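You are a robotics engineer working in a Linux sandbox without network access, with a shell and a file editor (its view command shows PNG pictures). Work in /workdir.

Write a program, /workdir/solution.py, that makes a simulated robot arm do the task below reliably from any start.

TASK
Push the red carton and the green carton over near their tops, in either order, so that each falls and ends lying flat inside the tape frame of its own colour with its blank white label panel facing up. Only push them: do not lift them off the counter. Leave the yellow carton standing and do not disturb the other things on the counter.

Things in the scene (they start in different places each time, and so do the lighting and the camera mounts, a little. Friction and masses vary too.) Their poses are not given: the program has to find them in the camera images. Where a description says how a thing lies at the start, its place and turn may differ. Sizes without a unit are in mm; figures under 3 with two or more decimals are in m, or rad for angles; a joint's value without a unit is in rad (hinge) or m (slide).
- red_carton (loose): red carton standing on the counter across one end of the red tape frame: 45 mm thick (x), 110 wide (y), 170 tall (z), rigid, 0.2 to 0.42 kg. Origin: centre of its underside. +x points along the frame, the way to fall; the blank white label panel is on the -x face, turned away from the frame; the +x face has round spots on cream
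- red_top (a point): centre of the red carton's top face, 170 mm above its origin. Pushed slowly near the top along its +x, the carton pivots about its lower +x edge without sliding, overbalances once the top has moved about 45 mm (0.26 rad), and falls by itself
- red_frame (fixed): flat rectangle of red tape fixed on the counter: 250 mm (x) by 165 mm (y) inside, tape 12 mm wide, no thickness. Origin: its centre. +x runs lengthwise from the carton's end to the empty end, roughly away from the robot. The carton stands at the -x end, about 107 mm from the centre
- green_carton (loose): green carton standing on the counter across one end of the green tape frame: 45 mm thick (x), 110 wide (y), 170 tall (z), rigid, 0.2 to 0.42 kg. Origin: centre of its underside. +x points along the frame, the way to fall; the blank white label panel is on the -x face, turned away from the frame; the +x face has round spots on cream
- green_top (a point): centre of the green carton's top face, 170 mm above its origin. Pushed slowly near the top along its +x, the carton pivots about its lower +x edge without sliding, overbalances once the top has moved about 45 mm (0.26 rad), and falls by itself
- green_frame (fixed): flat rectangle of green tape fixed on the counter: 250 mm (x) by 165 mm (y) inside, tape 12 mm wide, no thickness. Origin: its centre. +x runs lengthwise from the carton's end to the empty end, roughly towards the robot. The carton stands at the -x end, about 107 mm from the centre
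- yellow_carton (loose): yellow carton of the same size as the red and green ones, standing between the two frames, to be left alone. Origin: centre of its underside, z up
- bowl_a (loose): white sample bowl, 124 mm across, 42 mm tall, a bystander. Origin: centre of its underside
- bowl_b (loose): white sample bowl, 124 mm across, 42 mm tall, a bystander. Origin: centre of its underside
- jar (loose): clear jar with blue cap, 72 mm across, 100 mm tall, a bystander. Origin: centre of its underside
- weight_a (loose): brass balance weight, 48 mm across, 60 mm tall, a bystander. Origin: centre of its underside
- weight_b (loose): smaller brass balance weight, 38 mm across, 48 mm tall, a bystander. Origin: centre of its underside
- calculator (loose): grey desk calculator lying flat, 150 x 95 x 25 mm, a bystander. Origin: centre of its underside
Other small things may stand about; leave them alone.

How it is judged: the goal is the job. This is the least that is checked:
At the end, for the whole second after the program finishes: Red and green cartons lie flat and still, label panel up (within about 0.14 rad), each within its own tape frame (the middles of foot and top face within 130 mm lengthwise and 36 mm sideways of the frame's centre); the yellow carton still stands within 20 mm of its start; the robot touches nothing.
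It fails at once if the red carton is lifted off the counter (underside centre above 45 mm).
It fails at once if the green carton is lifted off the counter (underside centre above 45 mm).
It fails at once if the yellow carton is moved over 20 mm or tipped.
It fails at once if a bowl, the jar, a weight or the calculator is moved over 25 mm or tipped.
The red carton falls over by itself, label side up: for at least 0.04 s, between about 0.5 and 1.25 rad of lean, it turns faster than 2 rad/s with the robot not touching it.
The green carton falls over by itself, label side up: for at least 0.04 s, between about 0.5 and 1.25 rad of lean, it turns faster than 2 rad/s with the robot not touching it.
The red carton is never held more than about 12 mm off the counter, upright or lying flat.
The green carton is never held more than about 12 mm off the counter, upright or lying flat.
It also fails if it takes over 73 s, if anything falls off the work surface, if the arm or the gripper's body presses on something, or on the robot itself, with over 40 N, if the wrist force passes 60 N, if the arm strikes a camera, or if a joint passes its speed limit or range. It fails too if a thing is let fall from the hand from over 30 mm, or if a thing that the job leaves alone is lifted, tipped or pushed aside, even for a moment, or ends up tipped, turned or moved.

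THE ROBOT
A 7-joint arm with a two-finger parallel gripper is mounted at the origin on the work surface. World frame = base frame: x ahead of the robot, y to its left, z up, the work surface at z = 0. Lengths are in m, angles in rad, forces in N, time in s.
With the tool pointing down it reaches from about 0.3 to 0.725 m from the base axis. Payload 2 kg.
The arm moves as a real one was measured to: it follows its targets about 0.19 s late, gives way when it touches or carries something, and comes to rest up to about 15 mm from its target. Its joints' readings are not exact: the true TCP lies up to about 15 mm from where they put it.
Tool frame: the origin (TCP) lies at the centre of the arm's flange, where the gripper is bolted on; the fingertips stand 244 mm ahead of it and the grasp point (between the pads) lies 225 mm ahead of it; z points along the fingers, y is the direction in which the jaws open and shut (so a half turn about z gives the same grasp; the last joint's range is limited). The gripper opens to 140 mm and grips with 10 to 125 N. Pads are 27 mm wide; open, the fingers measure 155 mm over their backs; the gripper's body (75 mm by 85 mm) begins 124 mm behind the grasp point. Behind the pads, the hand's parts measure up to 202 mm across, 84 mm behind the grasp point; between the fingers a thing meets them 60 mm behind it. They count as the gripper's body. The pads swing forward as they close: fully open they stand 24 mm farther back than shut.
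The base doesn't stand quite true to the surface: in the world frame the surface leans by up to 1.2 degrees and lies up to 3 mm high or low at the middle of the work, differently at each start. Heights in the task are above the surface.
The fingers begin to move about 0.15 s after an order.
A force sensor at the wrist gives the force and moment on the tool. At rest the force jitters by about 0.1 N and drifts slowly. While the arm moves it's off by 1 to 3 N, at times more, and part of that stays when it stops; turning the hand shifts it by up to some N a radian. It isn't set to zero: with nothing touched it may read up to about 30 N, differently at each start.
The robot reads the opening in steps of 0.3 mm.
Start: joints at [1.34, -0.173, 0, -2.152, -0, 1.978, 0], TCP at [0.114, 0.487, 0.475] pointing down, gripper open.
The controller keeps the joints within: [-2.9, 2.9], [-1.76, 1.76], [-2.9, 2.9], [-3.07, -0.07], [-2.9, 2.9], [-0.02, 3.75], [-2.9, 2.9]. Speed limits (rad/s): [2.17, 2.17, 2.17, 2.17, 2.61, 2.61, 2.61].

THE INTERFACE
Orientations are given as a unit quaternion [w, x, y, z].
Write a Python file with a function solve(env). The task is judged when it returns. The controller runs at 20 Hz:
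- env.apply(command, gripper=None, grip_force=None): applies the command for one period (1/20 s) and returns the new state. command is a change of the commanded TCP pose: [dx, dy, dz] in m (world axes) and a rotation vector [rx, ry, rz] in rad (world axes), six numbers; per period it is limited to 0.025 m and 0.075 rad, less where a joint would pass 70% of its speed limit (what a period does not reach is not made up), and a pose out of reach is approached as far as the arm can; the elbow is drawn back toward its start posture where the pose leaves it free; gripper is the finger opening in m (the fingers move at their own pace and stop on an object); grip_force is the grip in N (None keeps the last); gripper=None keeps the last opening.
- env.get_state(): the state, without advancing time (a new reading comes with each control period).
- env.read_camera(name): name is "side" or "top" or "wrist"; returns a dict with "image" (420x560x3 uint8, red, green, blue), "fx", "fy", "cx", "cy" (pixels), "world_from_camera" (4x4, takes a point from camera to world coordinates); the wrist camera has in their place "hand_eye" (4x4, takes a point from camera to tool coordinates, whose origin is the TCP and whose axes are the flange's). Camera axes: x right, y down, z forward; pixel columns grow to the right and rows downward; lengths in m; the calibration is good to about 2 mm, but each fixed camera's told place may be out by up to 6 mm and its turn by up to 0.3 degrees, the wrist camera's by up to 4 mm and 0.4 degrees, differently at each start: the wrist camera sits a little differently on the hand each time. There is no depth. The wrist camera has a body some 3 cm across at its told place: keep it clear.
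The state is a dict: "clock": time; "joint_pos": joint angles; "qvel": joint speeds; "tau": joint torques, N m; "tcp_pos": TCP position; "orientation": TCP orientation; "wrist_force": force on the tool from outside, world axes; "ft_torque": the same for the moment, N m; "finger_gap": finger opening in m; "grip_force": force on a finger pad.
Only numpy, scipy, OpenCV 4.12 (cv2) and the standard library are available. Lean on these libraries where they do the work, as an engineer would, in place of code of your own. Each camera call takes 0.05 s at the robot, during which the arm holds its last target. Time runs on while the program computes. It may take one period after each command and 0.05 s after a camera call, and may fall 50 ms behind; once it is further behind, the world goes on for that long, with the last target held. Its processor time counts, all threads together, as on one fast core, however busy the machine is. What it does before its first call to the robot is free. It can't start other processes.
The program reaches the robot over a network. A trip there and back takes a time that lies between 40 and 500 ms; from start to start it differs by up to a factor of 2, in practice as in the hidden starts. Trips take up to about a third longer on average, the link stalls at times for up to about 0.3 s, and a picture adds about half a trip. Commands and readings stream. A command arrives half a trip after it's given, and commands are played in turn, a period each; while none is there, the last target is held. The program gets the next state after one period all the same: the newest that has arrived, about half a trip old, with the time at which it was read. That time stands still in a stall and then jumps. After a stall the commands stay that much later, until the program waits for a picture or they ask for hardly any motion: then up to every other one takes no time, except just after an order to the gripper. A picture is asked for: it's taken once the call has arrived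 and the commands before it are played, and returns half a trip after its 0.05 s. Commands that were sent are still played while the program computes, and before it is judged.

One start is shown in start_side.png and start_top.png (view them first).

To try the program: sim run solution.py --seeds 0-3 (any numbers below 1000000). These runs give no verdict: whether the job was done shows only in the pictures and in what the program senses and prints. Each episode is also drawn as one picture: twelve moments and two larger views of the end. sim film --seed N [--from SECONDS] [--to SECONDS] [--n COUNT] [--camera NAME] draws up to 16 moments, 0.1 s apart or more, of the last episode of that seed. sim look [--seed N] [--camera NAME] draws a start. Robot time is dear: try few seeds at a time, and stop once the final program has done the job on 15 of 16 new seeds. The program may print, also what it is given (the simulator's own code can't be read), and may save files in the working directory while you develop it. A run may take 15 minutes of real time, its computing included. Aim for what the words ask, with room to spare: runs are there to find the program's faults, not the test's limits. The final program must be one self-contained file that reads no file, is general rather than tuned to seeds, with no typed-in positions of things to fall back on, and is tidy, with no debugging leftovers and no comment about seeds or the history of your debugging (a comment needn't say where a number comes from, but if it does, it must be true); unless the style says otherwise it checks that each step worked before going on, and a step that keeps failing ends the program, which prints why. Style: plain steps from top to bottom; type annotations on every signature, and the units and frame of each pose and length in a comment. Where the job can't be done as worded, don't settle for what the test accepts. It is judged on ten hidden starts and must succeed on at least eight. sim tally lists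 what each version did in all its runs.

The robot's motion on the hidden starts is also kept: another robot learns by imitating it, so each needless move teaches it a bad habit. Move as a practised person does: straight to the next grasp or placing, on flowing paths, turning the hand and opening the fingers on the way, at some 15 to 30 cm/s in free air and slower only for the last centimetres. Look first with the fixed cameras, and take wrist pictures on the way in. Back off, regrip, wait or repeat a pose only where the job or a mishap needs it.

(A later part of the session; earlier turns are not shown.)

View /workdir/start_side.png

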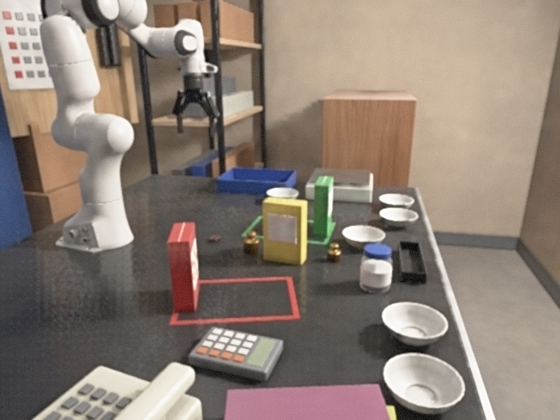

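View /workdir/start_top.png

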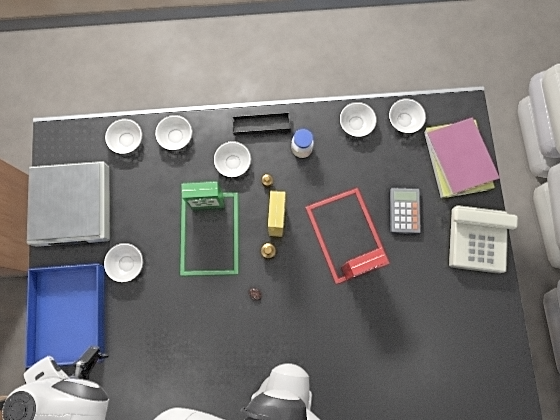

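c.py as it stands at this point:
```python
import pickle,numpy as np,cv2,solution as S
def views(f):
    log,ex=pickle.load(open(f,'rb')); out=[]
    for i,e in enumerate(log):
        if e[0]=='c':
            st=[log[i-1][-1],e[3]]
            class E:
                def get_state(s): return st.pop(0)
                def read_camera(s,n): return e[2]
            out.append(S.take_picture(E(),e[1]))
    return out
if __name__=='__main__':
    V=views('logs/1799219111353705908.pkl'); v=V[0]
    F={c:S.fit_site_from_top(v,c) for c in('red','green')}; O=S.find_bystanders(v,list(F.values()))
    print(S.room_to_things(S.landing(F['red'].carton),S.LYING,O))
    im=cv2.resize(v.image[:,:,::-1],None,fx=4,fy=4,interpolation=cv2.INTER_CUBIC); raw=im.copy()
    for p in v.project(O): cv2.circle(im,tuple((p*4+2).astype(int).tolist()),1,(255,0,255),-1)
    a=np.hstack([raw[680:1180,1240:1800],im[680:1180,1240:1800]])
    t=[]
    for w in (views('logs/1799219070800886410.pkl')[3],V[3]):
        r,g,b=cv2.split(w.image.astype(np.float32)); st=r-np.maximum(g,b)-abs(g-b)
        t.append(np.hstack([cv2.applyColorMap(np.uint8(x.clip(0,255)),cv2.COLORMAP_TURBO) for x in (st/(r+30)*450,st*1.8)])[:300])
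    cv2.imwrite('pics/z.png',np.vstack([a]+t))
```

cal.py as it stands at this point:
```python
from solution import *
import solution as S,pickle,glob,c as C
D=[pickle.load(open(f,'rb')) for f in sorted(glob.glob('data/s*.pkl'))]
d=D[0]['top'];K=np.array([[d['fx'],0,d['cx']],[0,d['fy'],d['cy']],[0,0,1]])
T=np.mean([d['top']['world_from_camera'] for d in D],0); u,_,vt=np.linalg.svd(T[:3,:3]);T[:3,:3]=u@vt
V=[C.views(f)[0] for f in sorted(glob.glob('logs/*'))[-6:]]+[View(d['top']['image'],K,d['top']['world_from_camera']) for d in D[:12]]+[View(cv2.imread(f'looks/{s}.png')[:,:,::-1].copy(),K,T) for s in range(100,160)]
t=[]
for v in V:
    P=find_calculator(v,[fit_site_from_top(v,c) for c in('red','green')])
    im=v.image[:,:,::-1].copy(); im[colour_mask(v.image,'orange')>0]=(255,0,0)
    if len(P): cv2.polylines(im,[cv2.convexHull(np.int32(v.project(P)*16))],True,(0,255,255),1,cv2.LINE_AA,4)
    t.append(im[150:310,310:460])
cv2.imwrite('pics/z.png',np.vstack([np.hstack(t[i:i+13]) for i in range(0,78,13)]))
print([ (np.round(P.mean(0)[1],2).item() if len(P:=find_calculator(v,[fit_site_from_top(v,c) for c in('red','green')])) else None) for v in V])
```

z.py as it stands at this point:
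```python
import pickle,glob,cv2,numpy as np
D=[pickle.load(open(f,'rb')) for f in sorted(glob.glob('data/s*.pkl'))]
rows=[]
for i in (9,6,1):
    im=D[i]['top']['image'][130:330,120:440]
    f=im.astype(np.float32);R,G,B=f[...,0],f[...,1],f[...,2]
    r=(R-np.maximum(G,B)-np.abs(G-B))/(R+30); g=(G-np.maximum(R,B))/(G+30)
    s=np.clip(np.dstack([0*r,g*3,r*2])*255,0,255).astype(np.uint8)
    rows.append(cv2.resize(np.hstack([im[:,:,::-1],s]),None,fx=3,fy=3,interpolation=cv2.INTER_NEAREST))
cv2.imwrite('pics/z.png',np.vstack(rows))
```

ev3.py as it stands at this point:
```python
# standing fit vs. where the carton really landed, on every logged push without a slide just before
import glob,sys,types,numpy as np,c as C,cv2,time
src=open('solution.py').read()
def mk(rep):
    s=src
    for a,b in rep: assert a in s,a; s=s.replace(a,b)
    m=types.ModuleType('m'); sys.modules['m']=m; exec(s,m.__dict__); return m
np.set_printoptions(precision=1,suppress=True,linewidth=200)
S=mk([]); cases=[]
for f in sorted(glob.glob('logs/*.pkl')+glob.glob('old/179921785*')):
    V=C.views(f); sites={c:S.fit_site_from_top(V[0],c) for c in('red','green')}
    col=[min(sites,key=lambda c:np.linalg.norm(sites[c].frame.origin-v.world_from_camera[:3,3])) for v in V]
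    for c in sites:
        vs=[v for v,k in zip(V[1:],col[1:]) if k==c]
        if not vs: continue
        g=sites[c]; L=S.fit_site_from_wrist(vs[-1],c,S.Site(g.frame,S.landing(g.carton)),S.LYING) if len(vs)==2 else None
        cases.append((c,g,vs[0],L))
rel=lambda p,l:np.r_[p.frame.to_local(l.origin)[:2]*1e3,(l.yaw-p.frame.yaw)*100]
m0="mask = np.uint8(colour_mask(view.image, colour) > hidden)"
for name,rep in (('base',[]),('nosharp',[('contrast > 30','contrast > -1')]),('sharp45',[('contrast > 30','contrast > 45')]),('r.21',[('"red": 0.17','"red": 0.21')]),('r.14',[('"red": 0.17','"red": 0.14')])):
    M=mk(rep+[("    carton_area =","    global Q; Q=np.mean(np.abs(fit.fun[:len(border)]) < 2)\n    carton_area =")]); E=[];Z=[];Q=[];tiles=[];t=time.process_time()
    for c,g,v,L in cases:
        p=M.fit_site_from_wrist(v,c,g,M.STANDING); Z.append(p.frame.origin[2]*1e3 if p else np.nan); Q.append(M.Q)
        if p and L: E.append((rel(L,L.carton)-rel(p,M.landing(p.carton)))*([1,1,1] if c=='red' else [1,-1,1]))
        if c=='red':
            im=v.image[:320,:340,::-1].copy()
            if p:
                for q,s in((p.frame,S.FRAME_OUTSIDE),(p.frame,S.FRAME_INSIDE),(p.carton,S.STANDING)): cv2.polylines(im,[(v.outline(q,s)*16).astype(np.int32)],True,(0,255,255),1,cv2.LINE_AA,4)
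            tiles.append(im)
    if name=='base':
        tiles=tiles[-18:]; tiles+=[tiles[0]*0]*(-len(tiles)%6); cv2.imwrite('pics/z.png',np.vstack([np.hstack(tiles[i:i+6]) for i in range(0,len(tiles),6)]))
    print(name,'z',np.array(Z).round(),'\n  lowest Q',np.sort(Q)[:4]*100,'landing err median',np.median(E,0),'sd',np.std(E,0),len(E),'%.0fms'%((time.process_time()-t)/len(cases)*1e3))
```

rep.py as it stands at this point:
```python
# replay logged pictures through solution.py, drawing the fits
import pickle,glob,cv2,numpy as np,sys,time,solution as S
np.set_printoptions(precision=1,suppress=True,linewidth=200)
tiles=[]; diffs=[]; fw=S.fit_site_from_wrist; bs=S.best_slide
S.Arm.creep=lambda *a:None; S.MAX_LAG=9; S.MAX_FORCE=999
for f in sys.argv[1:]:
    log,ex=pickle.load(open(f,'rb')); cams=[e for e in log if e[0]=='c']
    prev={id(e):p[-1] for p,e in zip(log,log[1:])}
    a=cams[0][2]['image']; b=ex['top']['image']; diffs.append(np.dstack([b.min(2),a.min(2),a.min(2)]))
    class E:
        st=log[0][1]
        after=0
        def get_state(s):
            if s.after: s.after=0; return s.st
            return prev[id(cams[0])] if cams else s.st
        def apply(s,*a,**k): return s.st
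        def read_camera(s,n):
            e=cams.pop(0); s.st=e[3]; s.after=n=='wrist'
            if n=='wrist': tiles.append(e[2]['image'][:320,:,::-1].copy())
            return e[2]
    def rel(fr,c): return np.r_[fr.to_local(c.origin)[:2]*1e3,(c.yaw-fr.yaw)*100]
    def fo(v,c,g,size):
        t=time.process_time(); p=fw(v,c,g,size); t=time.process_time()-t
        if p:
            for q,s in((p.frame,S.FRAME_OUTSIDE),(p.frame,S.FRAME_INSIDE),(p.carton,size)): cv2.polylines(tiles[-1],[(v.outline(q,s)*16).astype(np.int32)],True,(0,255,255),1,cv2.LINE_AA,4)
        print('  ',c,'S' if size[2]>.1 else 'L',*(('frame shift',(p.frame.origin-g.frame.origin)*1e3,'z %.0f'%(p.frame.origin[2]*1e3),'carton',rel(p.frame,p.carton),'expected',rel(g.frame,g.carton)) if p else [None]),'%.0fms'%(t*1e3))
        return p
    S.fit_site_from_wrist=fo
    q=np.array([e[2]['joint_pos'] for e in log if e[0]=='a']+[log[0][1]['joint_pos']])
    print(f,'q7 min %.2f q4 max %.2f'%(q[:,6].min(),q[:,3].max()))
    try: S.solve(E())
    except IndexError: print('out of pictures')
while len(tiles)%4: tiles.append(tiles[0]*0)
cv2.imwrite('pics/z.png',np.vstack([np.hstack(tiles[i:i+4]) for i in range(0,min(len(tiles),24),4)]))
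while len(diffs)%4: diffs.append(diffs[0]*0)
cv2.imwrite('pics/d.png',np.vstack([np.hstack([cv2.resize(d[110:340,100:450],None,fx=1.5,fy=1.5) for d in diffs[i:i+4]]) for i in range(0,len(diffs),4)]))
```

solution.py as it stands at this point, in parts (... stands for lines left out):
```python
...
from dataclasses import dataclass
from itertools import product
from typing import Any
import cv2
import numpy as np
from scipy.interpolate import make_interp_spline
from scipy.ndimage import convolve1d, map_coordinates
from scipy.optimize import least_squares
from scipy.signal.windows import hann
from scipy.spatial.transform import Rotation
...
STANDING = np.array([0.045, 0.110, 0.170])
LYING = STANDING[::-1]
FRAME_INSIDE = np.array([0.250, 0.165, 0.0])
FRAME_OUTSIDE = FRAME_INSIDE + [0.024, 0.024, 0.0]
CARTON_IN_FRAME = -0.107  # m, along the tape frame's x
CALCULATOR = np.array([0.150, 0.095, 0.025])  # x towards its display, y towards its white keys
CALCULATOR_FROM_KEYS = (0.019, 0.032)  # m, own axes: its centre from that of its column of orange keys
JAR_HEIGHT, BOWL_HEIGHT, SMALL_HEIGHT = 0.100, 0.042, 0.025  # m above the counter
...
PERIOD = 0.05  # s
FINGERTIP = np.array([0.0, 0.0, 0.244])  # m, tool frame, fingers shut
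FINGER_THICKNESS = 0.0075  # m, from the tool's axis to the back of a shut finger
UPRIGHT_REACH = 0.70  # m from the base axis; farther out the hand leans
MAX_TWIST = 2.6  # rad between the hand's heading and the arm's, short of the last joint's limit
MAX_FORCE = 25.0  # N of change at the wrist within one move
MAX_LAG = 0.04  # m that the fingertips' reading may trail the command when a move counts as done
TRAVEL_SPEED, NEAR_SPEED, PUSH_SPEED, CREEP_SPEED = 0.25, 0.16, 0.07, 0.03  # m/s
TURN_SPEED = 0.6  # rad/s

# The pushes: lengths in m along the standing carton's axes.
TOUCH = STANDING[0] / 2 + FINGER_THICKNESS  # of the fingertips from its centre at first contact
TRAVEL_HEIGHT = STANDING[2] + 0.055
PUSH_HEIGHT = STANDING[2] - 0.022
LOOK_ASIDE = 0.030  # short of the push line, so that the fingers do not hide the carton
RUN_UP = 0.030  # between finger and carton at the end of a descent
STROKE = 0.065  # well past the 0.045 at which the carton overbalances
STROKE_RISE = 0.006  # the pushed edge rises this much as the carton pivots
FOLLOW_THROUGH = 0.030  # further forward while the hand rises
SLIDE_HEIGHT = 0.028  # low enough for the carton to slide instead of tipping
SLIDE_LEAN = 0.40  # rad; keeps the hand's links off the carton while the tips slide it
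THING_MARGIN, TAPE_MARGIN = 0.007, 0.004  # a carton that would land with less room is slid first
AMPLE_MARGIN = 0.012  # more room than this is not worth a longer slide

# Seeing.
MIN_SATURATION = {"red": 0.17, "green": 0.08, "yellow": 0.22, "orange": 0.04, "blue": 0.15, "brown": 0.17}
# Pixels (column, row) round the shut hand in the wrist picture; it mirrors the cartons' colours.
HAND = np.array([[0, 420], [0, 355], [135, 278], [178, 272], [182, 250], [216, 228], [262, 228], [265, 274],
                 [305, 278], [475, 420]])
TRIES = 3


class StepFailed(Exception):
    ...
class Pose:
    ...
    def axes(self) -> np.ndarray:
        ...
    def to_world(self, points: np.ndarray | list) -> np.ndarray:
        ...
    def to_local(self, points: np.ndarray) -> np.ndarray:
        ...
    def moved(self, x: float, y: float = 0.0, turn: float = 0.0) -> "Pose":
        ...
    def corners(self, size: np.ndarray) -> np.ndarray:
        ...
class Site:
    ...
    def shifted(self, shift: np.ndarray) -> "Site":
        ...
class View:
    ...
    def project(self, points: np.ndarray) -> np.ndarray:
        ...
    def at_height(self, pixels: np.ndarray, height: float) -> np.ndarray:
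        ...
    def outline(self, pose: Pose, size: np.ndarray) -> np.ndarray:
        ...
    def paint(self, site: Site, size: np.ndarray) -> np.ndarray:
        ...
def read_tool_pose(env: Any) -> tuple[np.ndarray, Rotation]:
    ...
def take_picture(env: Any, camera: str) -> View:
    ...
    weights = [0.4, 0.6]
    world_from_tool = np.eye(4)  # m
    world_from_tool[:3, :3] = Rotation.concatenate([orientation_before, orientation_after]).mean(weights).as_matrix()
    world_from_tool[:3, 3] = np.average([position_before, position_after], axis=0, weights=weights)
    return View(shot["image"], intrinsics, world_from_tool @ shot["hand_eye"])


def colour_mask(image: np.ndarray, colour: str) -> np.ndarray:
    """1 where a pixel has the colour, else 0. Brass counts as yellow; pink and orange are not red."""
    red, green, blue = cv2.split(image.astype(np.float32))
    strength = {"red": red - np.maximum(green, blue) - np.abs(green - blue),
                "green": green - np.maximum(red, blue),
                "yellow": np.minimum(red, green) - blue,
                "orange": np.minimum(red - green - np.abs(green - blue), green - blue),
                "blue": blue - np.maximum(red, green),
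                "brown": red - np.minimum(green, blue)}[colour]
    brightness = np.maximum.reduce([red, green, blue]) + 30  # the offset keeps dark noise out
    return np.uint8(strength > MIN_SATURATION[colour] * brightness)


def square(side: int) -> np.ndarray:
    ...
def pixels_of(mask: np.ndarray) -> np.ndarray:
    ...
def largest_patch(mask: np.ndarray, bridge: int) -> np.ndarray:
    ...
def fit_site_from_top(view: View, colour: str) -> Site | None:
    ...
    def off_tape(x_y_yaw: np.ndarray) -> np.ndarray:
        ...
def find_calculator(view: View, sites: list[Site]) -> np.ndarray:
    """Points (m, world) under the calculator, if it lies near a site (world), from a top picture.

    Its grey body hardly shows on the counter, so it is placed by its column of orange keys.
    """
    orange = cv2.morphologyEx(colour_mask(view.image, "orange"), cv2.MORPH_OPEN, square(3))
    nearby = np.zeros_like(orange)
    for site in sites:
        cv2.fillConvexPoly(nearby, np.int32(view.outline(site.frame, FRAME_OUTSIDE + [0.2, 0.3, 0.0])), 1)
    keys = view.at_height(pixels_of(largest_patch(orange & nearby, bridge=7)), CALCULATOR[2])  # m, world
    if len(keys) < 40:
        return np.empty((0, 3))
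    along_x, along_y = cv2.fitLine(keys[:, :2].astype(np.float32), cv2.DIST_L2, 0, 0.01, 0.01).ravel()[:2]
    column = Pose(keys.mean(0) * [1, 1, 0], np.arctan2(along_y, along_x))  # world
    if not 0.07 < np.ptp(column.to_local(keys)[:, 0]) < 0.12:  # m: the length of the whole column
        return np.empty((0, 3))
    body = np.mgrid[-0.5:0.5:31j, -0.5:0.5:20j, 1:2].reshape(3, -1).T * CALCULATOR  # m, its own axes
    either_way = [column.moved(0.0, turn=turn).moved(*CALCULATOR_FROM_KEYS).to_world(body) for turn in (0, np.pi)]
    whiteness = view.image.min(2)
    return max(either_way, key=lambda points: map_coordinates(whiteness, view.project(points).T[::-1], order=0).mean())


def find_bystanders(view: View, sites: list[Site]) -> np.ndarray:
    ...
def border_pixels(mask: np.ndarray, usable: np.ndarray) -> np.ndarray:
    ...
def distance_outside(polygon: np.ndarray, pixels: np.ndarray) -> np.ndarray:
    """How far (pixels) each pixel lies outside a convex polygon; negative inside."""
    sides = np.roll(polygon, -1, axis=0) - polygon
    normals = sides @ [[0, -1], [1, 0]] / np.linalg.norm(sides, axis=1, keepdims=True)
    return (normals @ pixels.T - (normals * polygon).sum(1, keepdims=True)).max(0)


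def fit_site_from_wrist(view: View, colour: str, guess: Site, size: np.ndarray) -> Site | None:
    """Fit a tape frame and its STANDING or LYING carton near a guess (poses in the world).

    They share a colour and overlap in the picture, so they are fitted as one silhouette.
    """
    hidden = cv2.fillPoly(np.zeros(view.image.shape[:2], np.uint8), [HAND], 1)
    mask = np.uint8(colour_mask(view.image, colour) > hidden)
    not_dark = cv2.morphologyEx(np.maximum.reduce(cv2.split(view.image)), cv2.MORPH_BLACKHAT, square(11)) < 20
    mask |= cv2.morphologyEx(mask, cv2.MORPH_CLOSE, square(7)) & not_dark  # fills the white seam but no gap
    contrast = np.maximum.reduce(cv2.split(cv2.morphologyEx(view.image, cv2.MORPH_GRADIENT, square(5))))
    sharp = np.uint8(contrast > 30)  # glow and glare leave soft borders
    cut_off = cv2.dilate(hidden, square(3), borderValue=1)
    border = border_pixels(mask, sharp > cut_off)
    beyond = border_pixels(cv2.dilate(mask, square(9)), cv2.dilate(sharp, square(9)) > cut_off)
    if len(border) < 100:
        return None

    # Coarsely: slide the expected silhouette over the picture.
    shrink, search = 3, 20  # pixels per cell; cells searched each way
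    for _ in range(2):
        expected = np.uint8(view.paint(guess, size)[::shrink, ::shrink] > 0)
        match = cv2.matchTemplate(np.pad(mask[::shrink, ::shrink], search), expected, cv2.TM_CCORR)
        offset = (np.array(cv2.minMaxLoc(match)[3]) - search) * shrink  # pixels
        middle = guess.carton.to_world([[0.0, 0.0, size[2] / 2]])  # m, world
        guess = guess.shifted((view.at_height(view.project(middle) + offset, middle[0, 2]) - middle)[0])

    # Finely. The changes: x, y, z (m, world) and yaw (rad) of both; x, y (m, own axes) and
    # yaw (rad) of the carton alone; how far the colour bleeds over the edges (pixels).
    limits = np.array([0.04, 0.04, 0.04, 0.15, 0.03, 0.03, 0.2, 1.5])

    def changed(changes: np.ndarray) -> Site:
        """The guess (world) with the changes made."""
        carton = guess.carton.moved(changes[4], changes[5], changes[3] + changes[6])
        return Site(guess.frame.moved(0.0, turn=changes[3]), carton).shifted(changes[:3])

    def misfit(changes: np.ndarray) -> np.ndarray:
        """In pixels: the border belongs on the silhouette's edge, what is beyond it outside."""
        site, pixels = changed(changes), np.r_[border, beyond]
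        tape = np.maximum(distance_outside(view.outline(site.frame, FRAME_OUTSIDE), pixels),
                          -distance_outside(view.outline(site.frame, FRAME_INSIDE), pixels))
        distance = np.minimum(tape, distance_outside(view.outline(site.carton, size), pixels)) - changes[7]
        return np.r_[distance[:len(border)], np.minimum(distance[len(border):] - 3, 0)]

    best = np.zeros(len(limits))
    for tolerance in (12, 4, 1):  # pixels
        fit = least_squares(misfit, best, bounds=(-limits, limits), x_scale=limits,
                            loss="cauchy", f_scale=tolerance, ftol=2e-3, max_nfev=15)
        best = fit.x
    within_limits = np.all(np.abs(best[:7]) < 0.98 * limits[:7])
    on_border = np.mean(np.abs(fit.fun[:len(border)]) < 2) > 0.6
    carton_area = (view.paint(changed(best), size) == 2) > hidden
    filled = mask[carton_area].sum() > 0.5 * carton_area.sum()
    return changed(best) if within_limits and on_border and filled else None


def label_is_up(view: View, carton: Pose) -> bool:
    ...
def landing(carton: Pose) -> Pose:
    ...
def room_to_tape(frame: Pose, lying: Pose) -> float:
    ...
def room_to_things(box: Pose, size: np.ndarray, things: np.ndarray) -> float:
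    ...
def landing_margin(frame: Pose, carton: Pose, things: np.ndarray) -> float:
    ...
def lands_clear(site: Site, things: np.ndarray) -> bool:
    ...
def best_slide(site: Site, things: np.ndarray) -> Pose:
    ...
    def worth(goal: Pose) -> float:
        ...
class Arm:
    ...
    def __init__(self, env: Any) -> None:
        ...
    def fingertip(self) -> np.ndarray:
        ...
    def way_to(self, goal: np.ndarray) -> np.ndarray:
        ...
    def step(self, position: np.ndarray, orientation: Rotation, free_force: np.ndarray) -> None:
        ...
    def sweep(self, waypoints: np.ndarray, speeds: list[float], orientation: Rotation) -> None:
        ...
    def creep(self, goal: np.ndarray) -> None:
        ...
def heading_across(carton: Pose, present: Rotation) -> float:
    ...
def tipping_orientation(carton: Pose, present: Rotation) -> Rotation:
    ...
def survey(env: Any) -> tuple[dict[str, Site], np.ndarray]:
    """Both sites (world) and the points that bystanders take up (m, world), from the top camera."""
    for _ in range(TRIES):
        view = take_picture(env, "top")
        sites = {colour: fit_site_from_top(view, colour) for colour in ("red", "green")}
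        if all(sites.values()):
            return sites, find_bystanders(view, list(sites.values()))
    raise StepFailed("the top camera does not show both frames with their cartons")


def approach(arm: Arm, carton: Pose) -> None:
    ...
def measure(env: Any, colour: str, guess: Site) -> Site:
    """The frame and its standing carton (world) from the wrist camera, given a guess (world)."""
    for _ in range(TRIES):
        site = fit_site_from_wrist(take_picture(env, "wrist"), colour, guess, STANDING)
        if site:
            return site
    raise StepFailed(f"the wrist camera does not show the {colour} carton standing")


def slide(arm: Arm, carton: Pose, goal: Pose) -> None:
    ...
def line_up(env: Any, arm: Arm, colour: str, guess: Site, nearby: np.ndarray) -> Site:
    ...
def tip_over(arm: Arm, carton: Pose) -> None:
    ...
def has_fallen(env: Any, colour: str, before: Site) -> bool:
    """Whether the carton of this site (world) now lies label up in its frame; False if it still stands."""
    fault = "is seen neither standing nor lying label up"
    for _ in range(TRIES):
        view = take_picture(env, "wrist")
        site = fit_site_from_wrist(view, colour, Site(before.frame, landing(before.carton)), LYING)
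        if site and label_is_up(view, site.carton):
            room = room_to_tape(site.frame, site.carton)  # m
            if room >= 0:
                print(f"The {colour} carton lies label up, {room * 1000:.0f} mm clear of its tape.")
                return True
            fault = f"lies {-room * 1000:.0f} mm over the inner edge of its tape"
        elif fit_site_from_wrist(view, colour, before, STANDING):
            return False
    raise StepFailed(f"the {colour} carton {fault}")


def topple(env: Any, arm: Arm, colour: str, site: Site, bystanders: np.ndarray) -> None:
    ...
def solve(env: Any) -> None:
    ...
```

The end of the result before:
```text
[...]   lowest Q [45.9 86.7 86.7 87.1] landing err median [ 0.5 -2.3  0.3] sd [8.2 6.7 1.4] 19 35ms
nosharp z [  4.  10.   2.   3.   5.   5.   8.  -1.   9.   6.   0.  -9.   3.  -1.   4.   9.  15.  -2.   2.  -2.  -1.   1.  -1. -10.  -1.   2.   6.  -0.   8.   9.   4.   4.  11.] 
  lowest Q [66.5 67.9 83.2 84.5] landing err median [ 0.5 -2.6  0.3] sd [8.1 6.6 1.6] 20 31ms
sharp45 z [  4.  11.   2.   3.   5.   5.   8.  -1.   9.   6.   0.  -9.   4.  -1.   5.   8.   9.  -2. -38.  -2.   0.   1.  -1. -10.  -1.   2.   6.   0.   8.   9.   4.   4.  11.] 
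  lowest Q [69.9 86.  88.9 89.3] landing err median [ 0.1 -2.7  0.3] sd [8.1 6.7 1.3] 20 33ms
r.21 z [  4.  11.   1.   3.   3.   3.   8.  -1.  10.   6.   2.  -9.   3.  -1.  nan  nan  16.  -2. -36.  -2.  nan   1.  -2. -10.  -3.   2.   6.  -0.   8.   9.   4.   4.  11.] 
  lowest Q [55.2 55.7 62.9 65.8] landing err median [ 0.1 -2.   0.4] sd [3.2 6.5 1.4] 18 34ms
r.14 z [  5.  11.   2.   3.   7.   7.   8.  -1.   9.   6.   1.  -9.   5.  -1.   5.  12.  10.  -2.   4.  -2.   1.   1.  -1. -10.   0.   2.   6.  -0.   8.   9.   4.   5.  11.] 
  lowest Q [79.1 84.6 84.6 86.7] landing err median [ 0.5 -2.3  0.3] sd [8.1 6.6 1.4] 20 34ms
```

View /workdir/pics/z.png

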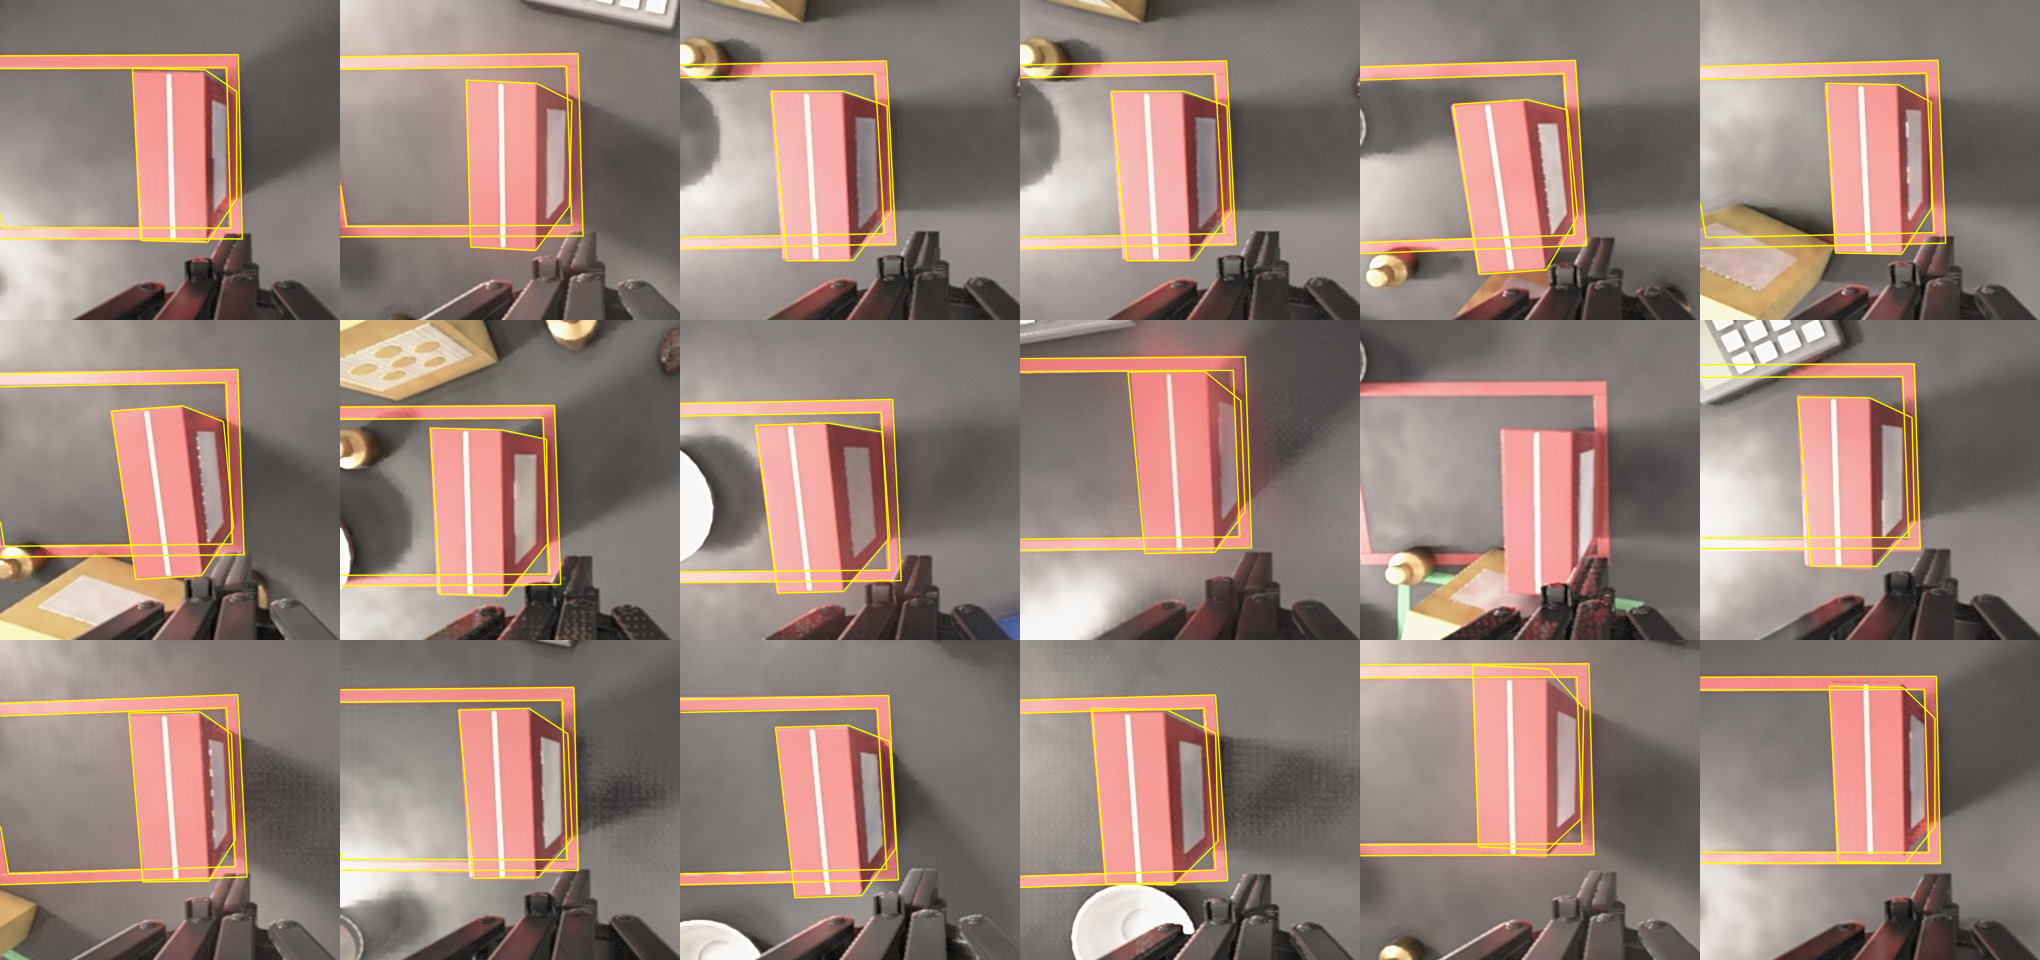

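```bash
cd /workdir; cat > c2.py <<'E'
import c as C,cv2,numpy as np,sys,types
src=open('solution.py').read().replace("        best = fit.x\n","        best = fit.x; G.append(changed(best))\n").replace("    # Finely.","    global G,B; G=[guess];B=(mask,border,beyond)\n    # Finely.")
S=types.ModuleType('m'); sys.modules['m']=S; exec(src,S.__dict__)
V=C.views('logs/1799219095180932439.pkl'); g=S.fit_site_from_top(V[0],'red'); v=V[-2]
S.fit_site_from_wrist(v,'red',g,S.STANDING); t=[]
for p in S.G[:3]:
    im=v.image[:,:,::-1].copy(); im[S.B[0]>0]//=2; im=cv2.resize(im,None,fx=2,fy=2)
    for P,co in zip(S.B[1:],((255,255,0),(255,0,0))):
        for q in P: cv2.circle(im,(int(q[0]*2),int(q[1]*2)),2,co,-1)
    for q,s in((p.frame,S.FRAME_OUTSIDE),(p.frame,S.FRAME_INSIDE),(p.carton,S.STANDING)): cv2.polylines(im,[(v.outline(q,s)*32).astype(np.int32)],True,(0,255,255),1,cv2.LINE_AA,4)
    t.append(im[:660,:600])
a=cv2.imread('looks/159.png'); b=a.copy(); b[S.colour_mask(a[:,:,::-1],'orange')>0]=(255,0,0)
cv2.imwrite('pics/z.png',np.vstack([np.hstack(t),cv2.resize(np.hstack([a[150:300,150:450],b[150:300,150:450]]),None,fx=3,fy=3)]))
E
python3 c2.py
```

View /workdir/pics/z.png

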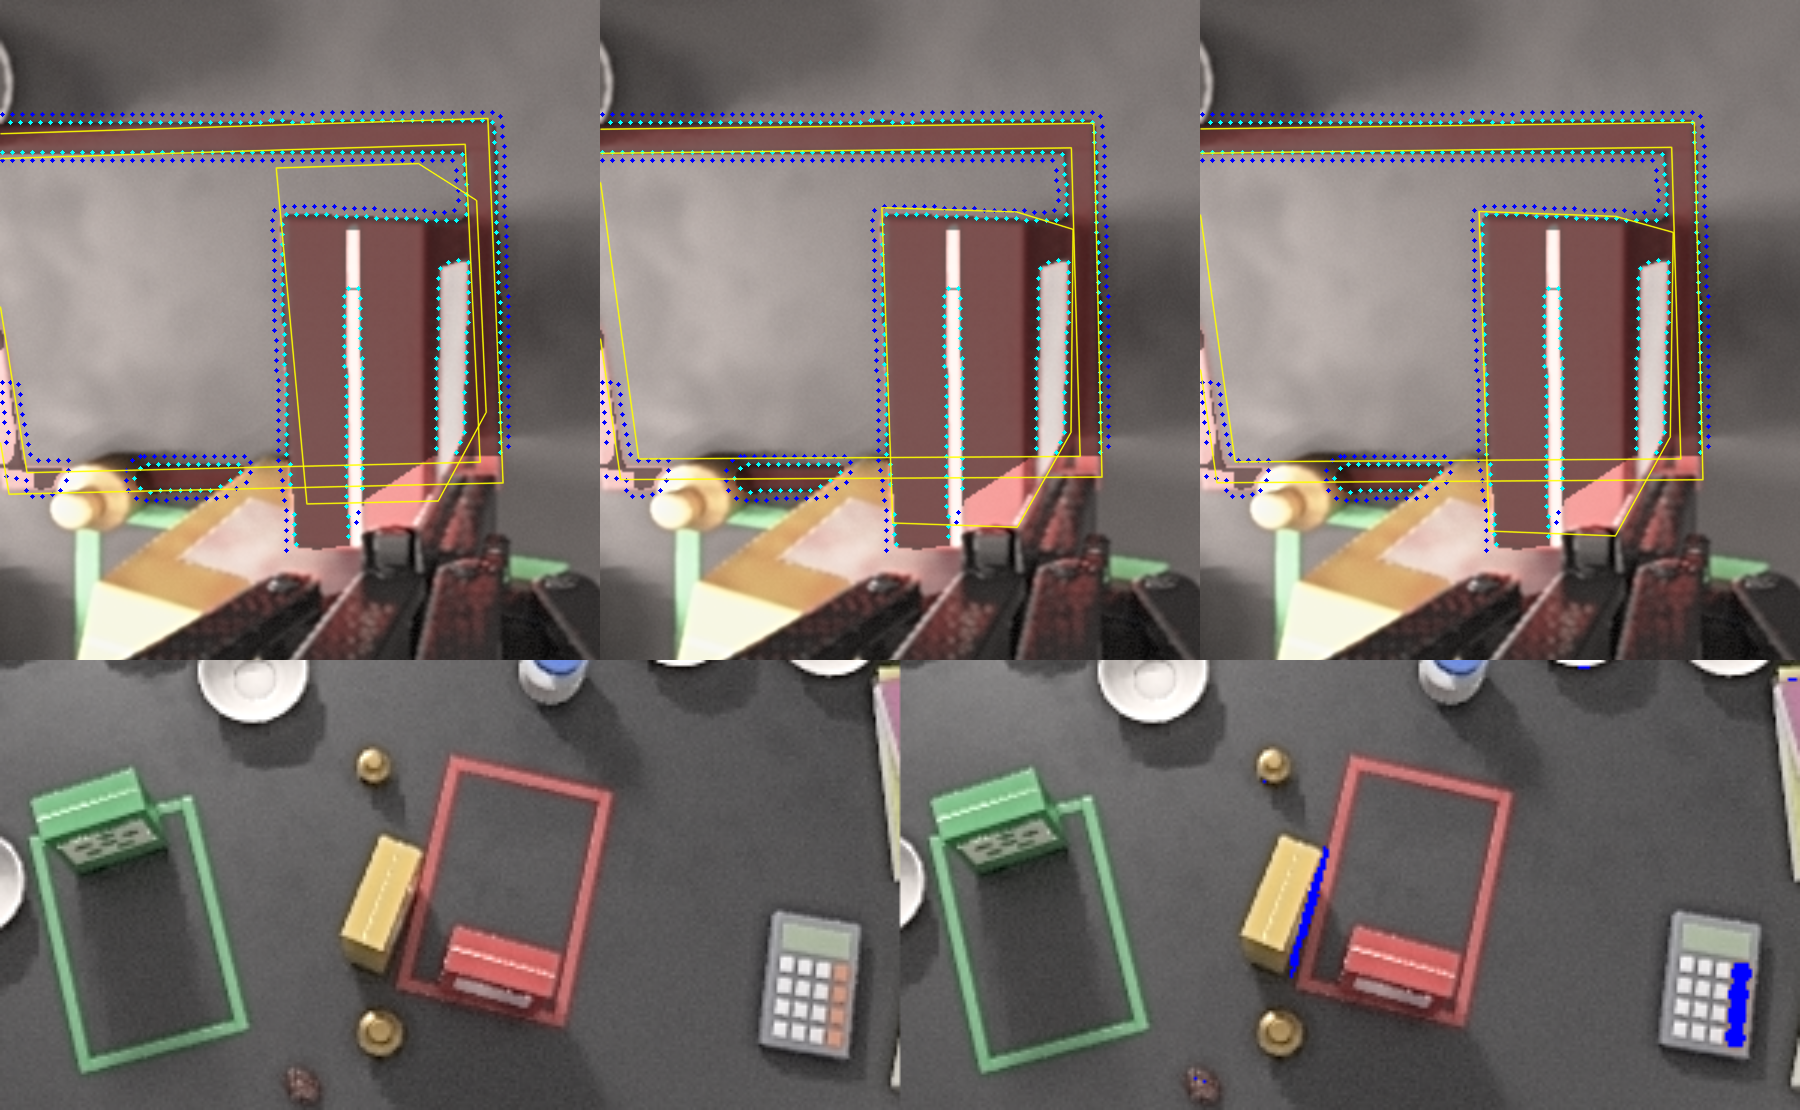

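```bash
cd /workdir; python3 - <<'E'
s=open('solution.py').read()
def R(a,b):
    global s
    assert s.count(a)==1,a
    s=s.replace(a,b)
R('''    orange = cv2.morphologyEx(colour_mask(view.image, "orange"), cv2.MORPH_OPEN, square(3))
''','''    near_yellow = cv2.dilate(colour_mask(view.image, "yellow"), square(7))  # beside red tape it blurs to orange
    orange = cv2.morphologyEx(np.uint8(colour_mask(view.image, "orange") > near_yellow), cv2.MORPH_OPEN, square(3))
''')
R('"red": 0.17','"red": 0.15')
R("def colour_mask(image: np.ndarray, colour: str) ->","def colour_mask(image: np.ndarray, colour: str, strictness: float = 1.0) ->")
R("MIN_SATURATION[colour] * brightness","strictness * MIN_SATURATION[colour] * brightness")
R("TRIES = 3\n","STRICTNESS = (1.0, 1.4, 0.75)  # factors on the saturation for a wrist picture and its retakes\nTRIES = 3\n")
R("guess: Site, size: np.ndarray) -> Site | None:","guess: Site, size: np.ndarray, strictness: float) -> Site | None:")
R("colour_mask(view.image, colour) > hidden","colour_mask(view.image, colour, strictness) > hidden")
R("cv2.MORPH_BLACKHAT, square(11))","cv2.MORPH_BLACKHAT, square(15))")
R("cv2.morphologyEx(mask, cv2.MORPH_CLOSE, square(7)) & not_dark","cv2.morphologyEx(mask, cv2.MORPH_CLOSE, square(11)) & not_dark")
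R('''        return np.r_[distance[:len(border)], np.minimum(distance[len(border):] - 3, 0)]
''','''        same_height = np.full(30, changes[2] / 0.01)  # a weak pull, for when a side of the tape is hidden
        return np.r_[distance[:len(border)], np.minimum(distance[len(border):] - 3, 0), same_height]
''')
R('''    for _ in range(TRIES):
        site = fit_site_from_wrist(take_picture(env, "wrist"), colour, guess, STANDING)''','''    for strictness in STRICTNESS:
        site = fit_site_from_wrist(take_picture(env, "wrist"), colour, guess, STANDING, strictness)''')
R('''    for _ in range(TRIES):
        view = take_picture(env, "wrist")''','''    for strictness in STRICTNESS:
        view = take_picture(env, "wrist")''')
R("landing(before.carton)), LYING)","landing(before.carton)), LYING, strictness)")
R("before, STANDING):","before, STANDING, strictness):")
R("LOOK_ASIDE = 0.030","LOOK_ASIDE = 0.035")
R("THING_MARGIN, TAPE_MARGIN = 0.007,","THING_MARGIN, TAPE_MARGIN = 0.008,")
open('solution.py','w').write(s)
s=open('ev3.py').read()
s=s.replace("S.LYING) if","S.LYING,1) if").replace("g,M.STANDING)","g,M.STANDING,1)").replace("""'"red": 0.17','"red": 0.21'""","""'"red": 0.15, "green": 0.08','"red": 0.21, "green": 0.112'""").replace("""'"red": 0.17','"red": 0.14'""","""'"red": 0.15, "green": 0.08','"red": 0.112, "green": 0.06'""").replace("('sharp45',[('contrast > 30','contrast > 45')])","('noprior',[('np.full(30','np.full(0')])").replace("+glob.glob('old/179921785*')","")
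open('ev3.py','w').write(s)
for f in('rep.py','ev2.py'):
    s=open(f).read().replace("(v,c,g,size)","(v,c,g,size,k=1)").replace("fw(v,c,g,size,k=1)","fw(v,c,g,size,k)").replace("M.fit_site_from_wrist(v,c,g,size,k=1)","M.fit_site_from_wrist(v,c,g,size,1)")
    open(f,'w').write(s)
E
export OMP_NUM_THREADS=1; python3 cal.py; python3 ev3.py; python3 ev2.py 0; python3 ob2.py
```

View /workdir/pics/z.png

```text
[-0.45, None, -0.46, None, -0.5, -0.47, None, None, None, None, -0.43, -0.43, None, -0.46, -0.5, -0.46, None, None, None, None, -0.44, -0.45, None, None, None, None, -0.45, -0.49, None, None, None, None, None, None, None, -0.5, -0.48, None, None, None, None, None, None, None, -0.49, -0.49, -0.48, -0.49, None, None, None, None, -0.46, -0.47, None, -0.46, None, None, None, None, None, None, None, -0.48, None, -0.5, -0.49, None, -0.44, None, None, None, -0.45, None, None, None, None, None]
base z [  4.  10.   2.   2.   5.   5.   8.  -1.   9.   5.   1.  -9.   4.  -1.   5.  10.   8.  -2.   3.  -2.   1.   1.  -1. -10.  -0.   2.   5.  -0.] 
  lowest Q [78.  82.  82.2 82.2] landing err median [ 0.5 -2.4  0.2] sd [5.2 3.9 1.4] 19 39ms
nosharp z [  4.  10.   3.   3.   5.   5.   8.  -1.   9.   5.   1.  -9.   3.  -1.   4.  11.  nan  -2.   3.  -2.   1.   1.  -1. -10.   0.   2.   5.  -0.] 
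  lowest Q [58.1 77.4 78.1 78.1] landing err median [ 0.6 -2.4  0.2] sd [5.3 3.7 1.5] 19 34ms
noprior z [  5.  11.   3.   3.   6.   6.   8.  -1.   9.   6.   2.  -9.   5.  -1.   5.  11.  14.  -2.   3.  -2.   1.   1.  -1. -10.  -0.   2.   6.  -0.] 
  lowest Q [78.  82.2 82.2 82.4] landing err median [ 0.6 -2.5  0.2] sd [5.2 3.9 1.4] 19 34ms
r.21 z [  3.  11.   1.   3.   3.   3.   8.  -1.   9.   6.   2.  -9.   2.  -1.   2.   8.  11.  -1.   3.  -2.   0.   1.  -1. -11.  -2.   2.   5.  -0.] 
  lowest Q [78.3 87.  87.1 90.1] landing err median [ 0.5 -3.1  0.6] sd [5.1 4.8 1.5] 19 33ms
r.14 z [  5.  10.   0.   4.   7.   7.   8.  -0.   9.   6.   2.  -8.   4.  -0.   6.  11.  nan  -1.   2.  -2.   3.   1.   0. -10.   2.   2.   6.   0.] 
  lowest Q [82.1 85.2 86.6 86.9] landing err median [ 0.4 -3.3  0.3] sd [5.1 4.1 1.3] 19 35ms
69
gS z10 gL z7 rS z4 rL z-15 gS z2 gS z2 gS z-4 gL z-5 rS z2 rL z-5 rS z5 rS z8 rS z-10 rS z5 rS z8 rS z6 gS z-1 gS z-0 gS z-1 gS z-1 gS z5 gL z6 rS z9 rS z9 rS z7 rL z5 gS z-9 gL z-14 rS z1 gS z-1 gS z1 gS z-1 gS z-0 gL z-4 rS z4 rL z5 rS z3 rS z3 rL z1 rS z5 rS z6 rS z10 rS z11 gS z-2 gL z-4 rS z8 rS z7 rS z8 gS z-2 gS z-3 gS z-5 gL z-4 rS z3 rL z1 gS z1 gL z-2 rS z1 gS z-10 gL z-17 rS z-1 rL z-5 gS z2 gL z-0 rS z-0 rL z-3 rS z5 rL z4 gS z-0 gL z-7
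2 red 0.17 [-0.   0.1  0.8] [-2.1 -7.4  0.8] guess [-25.4  -6.5  -2.9] [-25.6  -1.4  -2.9]
2 red 0.17 [-0.   0.1  0.4] [-2.  -7.5  0.4] guess [ 13.8 -11.2  -6.8] [10.5 -8.2 -6.8]
18 green 0.17 [13.3  0.2 -0.5] [ 0.2  0.2 -0.5] guess [-23.7 -22.  -16.4] [-13.8 -18.5 -16.4]
19 green 0.17 [ 8.4 -0.   0.6] [-0.2 -0.4  0.6] guess [-14.9  -7.5  16.3] [-24.5  -8.2  16.3]
20 green 0.17 [-11.7   4.7   2.6] [ 1.3 -0.5  2.6] guess [ 3.  16.7 13. ] [-4.8 23.1 13. ]
25 red 0.045 [-0.  -0.   0.1] [-2.7 18.7  0.1] guess [ -9.5 -19.7  11. ] [ -2.4 -22.2  11. ]
25 red 0.045 [ 0.  -0.  -0.4] [-2.6 18.7 -0.4] guess [11.6 -9.5 -7.9] [ 7.5 -4.6 -7.9]
25 red 0.045 [ 0.  -0.  -0.3] [-2.6 18.8 -0.3] guess [ 3.3 -0.9 -2.5] [ 9.4 -2.8 -2.5]
25 red 0.045 [-0. -0.  0.] [-2.7 18.7  0. ] guess [-21.4  -4.3  18.9] [-15.   -8.2  18.9]
25 red 0.045 [ 0.  -0.  -0.2] [-2.6 18.8 -0.2] guess [31.1 -8.4 -1.2] [25.4 -6.7 -1.2]
25 red 0.045 [ 0.  -0.  -0.4] [-2.6 18.8 -0.4] guess [-27.7  23.2 -12.9] [-20.1  22.2 -12.9]
25 red 0.045 [ 0.  -0.  -0.4] [-2.6 18.8 -0.4] guess [-8.7 15.  -5. ] [-1.3 20.8 -5. ]
25 red 0.045 [ 0.  -0.  -0.3] [-2.6 18.8 -0.3] guess [  2.8 -21.9  -4.5] [ -0.1 -19.5  -4.5]
25 red 0.045 [ 0.  -0.  -0.1] [-2.6 18.7 -0.1] guess [17.8 27.2  1.3] [16.1 29.5  1.3]
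25 red 0.045 [ 0.  -0.  -0.1] [-2.6 18.7 -0.1] guess [-2.  22.8  1.8] [-7.  16.9  1.8]
29 green 0.17 [13.4  0.1 -0.9] [ 0.2  0.3 -0.9] guess [  7.   13.  -16.4] [ 16.2  16.7 -16.4]
31 green 0.17 [13.   0.2 -0.8] [ 0.2  0.3 -0.8] guess [-13.7  17.  -11.4] [ -4.   11.  -11.4]
32 green 0.17 [12.8  0.2 -0.3] [ 0.1  0.1 -0.3] guess [  6.5   1.7 -14.1] [ 15.3  -3.9 -14.1]
32 green 0.17 [12.7  0.2 -0.3] [ 0.1  0.1 -0.3] guess [-10.   18.  -14.4] [ -1.1  20.1 -14.4]
35 red 0.045 [20.2  3.9  1.9] [-0.2  0.1  1.9] guess [  5.6 -20.8   8.6] [ 14.2 -14.    8.6]
35 red 0.045 [12.7  2.5  1.9] [-0.2  0.1  1.9] guess [21.  13.3 18.6] [29.6 19.8 18.6]
36 red 0.17 [-21.7  -4.2   1. ] [-0.3 -0.1  1. ] guess [  6.8 -21.1  10.8] [ -2.9 -19.7  10.8]
45 red 0.17 [-0.1 -1.5  6.1] [-2.4 -1.7  6.1] guess [-1.  -0.5  5.7] [-4.8 -2.9  5.7]
45 red 0.17 [-0.3 -1.6  7. ] [-2.7 -1.8  7. ] guess [21.8  5.1  9.1] [14.1  0.7  9.1]
45 red 0.17 [-0.6 -1.7  7.9] [-2.9 -1.9  7.9] guess [ 12.9 -32.2  19.1] [ 11.5 -28.9  19.1]
45 red 0.17 [-0.5 -1.6  7.5] [-2.8 -1.9  7.5] guess [16.1 21.7 11.8] [14.8 16.4 11.8]
45 red 0.17 [-0.6 -1.7  7.9] [-2.9 -1.9  7.9] guess [ -0.8 -30.6  18.8] [  6.2 -28.6  18.8]
45 red 0.17 [-22.  -1.   7.] [ -2.8 -16.7   7. ] guess [-11.9  -9.8   8.8] [-21.8  -5.2   8.8]
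45 red 0.17 [-0.5 -1.7  7.7] [-2.8 -1.9  7.7] guess [-10.7  23.7  13.3] [-4.7 18.  13.3]
45 red 0.17 [-0.4 -1.6  7.2] [-2.7 -1.8  7.2] guess [27.3 14.6  9.8] [19.5 17.   9.8]
46 red 0.17 [-0.9 -1.4  6.1] [-2.1 -1.4  6.1] guess [28.8 23.1 11.2] [21.2 29.2 11.2]
46 red 0.17 [-0.9 -1.4  6. ] [-2.1 -1.4  6. ] guess [ 14.1 -16.7  10.7] [  8.8 -21.5  10.7]
46 red 0.17 [-0.2  0.3 -0.3] [ 0.1 -7.4 -0.3] guess [  0.1 -25.9  -1. ] [ -4.3 -20.3  -1. ]
46 red 0.17 [-0.2  0.4 -1.5] [ 0.6 -7.9 -1.5] guess [ -6.3 -26.9 -16.4] [ -7.2 -21.4 -16.4]
46 red 0.17 [-21.8  -1.3   6.4] [-2.2 -1.5  6.4] guess [  1.3 -32.8  13.7] [ -8.1 -27.5  13.7]
47 red 0.17 [-0.4  0.4 -1.3] [ 0.5 -7.6 -1.3] guess [ 19.4  -5.7 -14.5] [ 11.4  -0.3 -14.5]
50 green 0.17 [12.1  2.7 -0.3] [-0.7 -0.1 -0.3] guess [-35.6  16.  -19.7] [-24.7  12.2 -19.7]
52 red 0.17 [ -2.1   0.1 -13.5] [  6.8   0.  -13.5] guess [38.1 -7.8 -9.3] [ 29.9 -12.5  -9.3]
59 red 0.17 [-0.2  0.   0.7] [ 2.7 -7.8  0.7] guess [ 13.1 -30.3   8.4] [ 16.3 -23.1   8.4]
59 red 0.17 [-0.2  0.   0.7] [ 2.7 -7.8  0.7] guess [ 25.6 -29.3  13.8] [ 19.7 -26.6  13.8]
59 red 0.17 [ 0.1  0.1 -0.2] [ 2.5 -6.5 -0.2] guess [ -6.1 -10.3 -13.4] [-10.3  -6.7 -13.4]
59 red 0.17 [-0.2  0.   0.7] [ 2.7 -7.8  0.7] guess [-24.   16.6  14.2] [-22.2  11.8  14.2]
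61 green 0.17 [14.1  0.4  0.4] [-0.1 -0.1  0.4] guess [12.5 26.4  8.2] [21.5 23.6  8.2]
61 green 0.17 [14.1  0.4 -0.1] [ 0.  -0.  -0.1] guess [-37.7   3.8 -14.3] [-28.2   1.3 -14.3]
67 green 0.17 [ 0.  -0.1 -0.2] [-1.2  6.1 -0.2] guess [-19.7  -2.2  -5.2] [-15.5  -6.6  -5.2]
67 green 0.17 [-0.  -0.   0.3] [-1.1  6.1  0.3] guess [ 20.3 -26.3   5.7] [ 20.4 -20.3   5.7]
base 0.01 none 1 >4 62 >8 26 max 22.0 of 1380 35 ms
24 0.07226228713989258 0.06596922874450684
```

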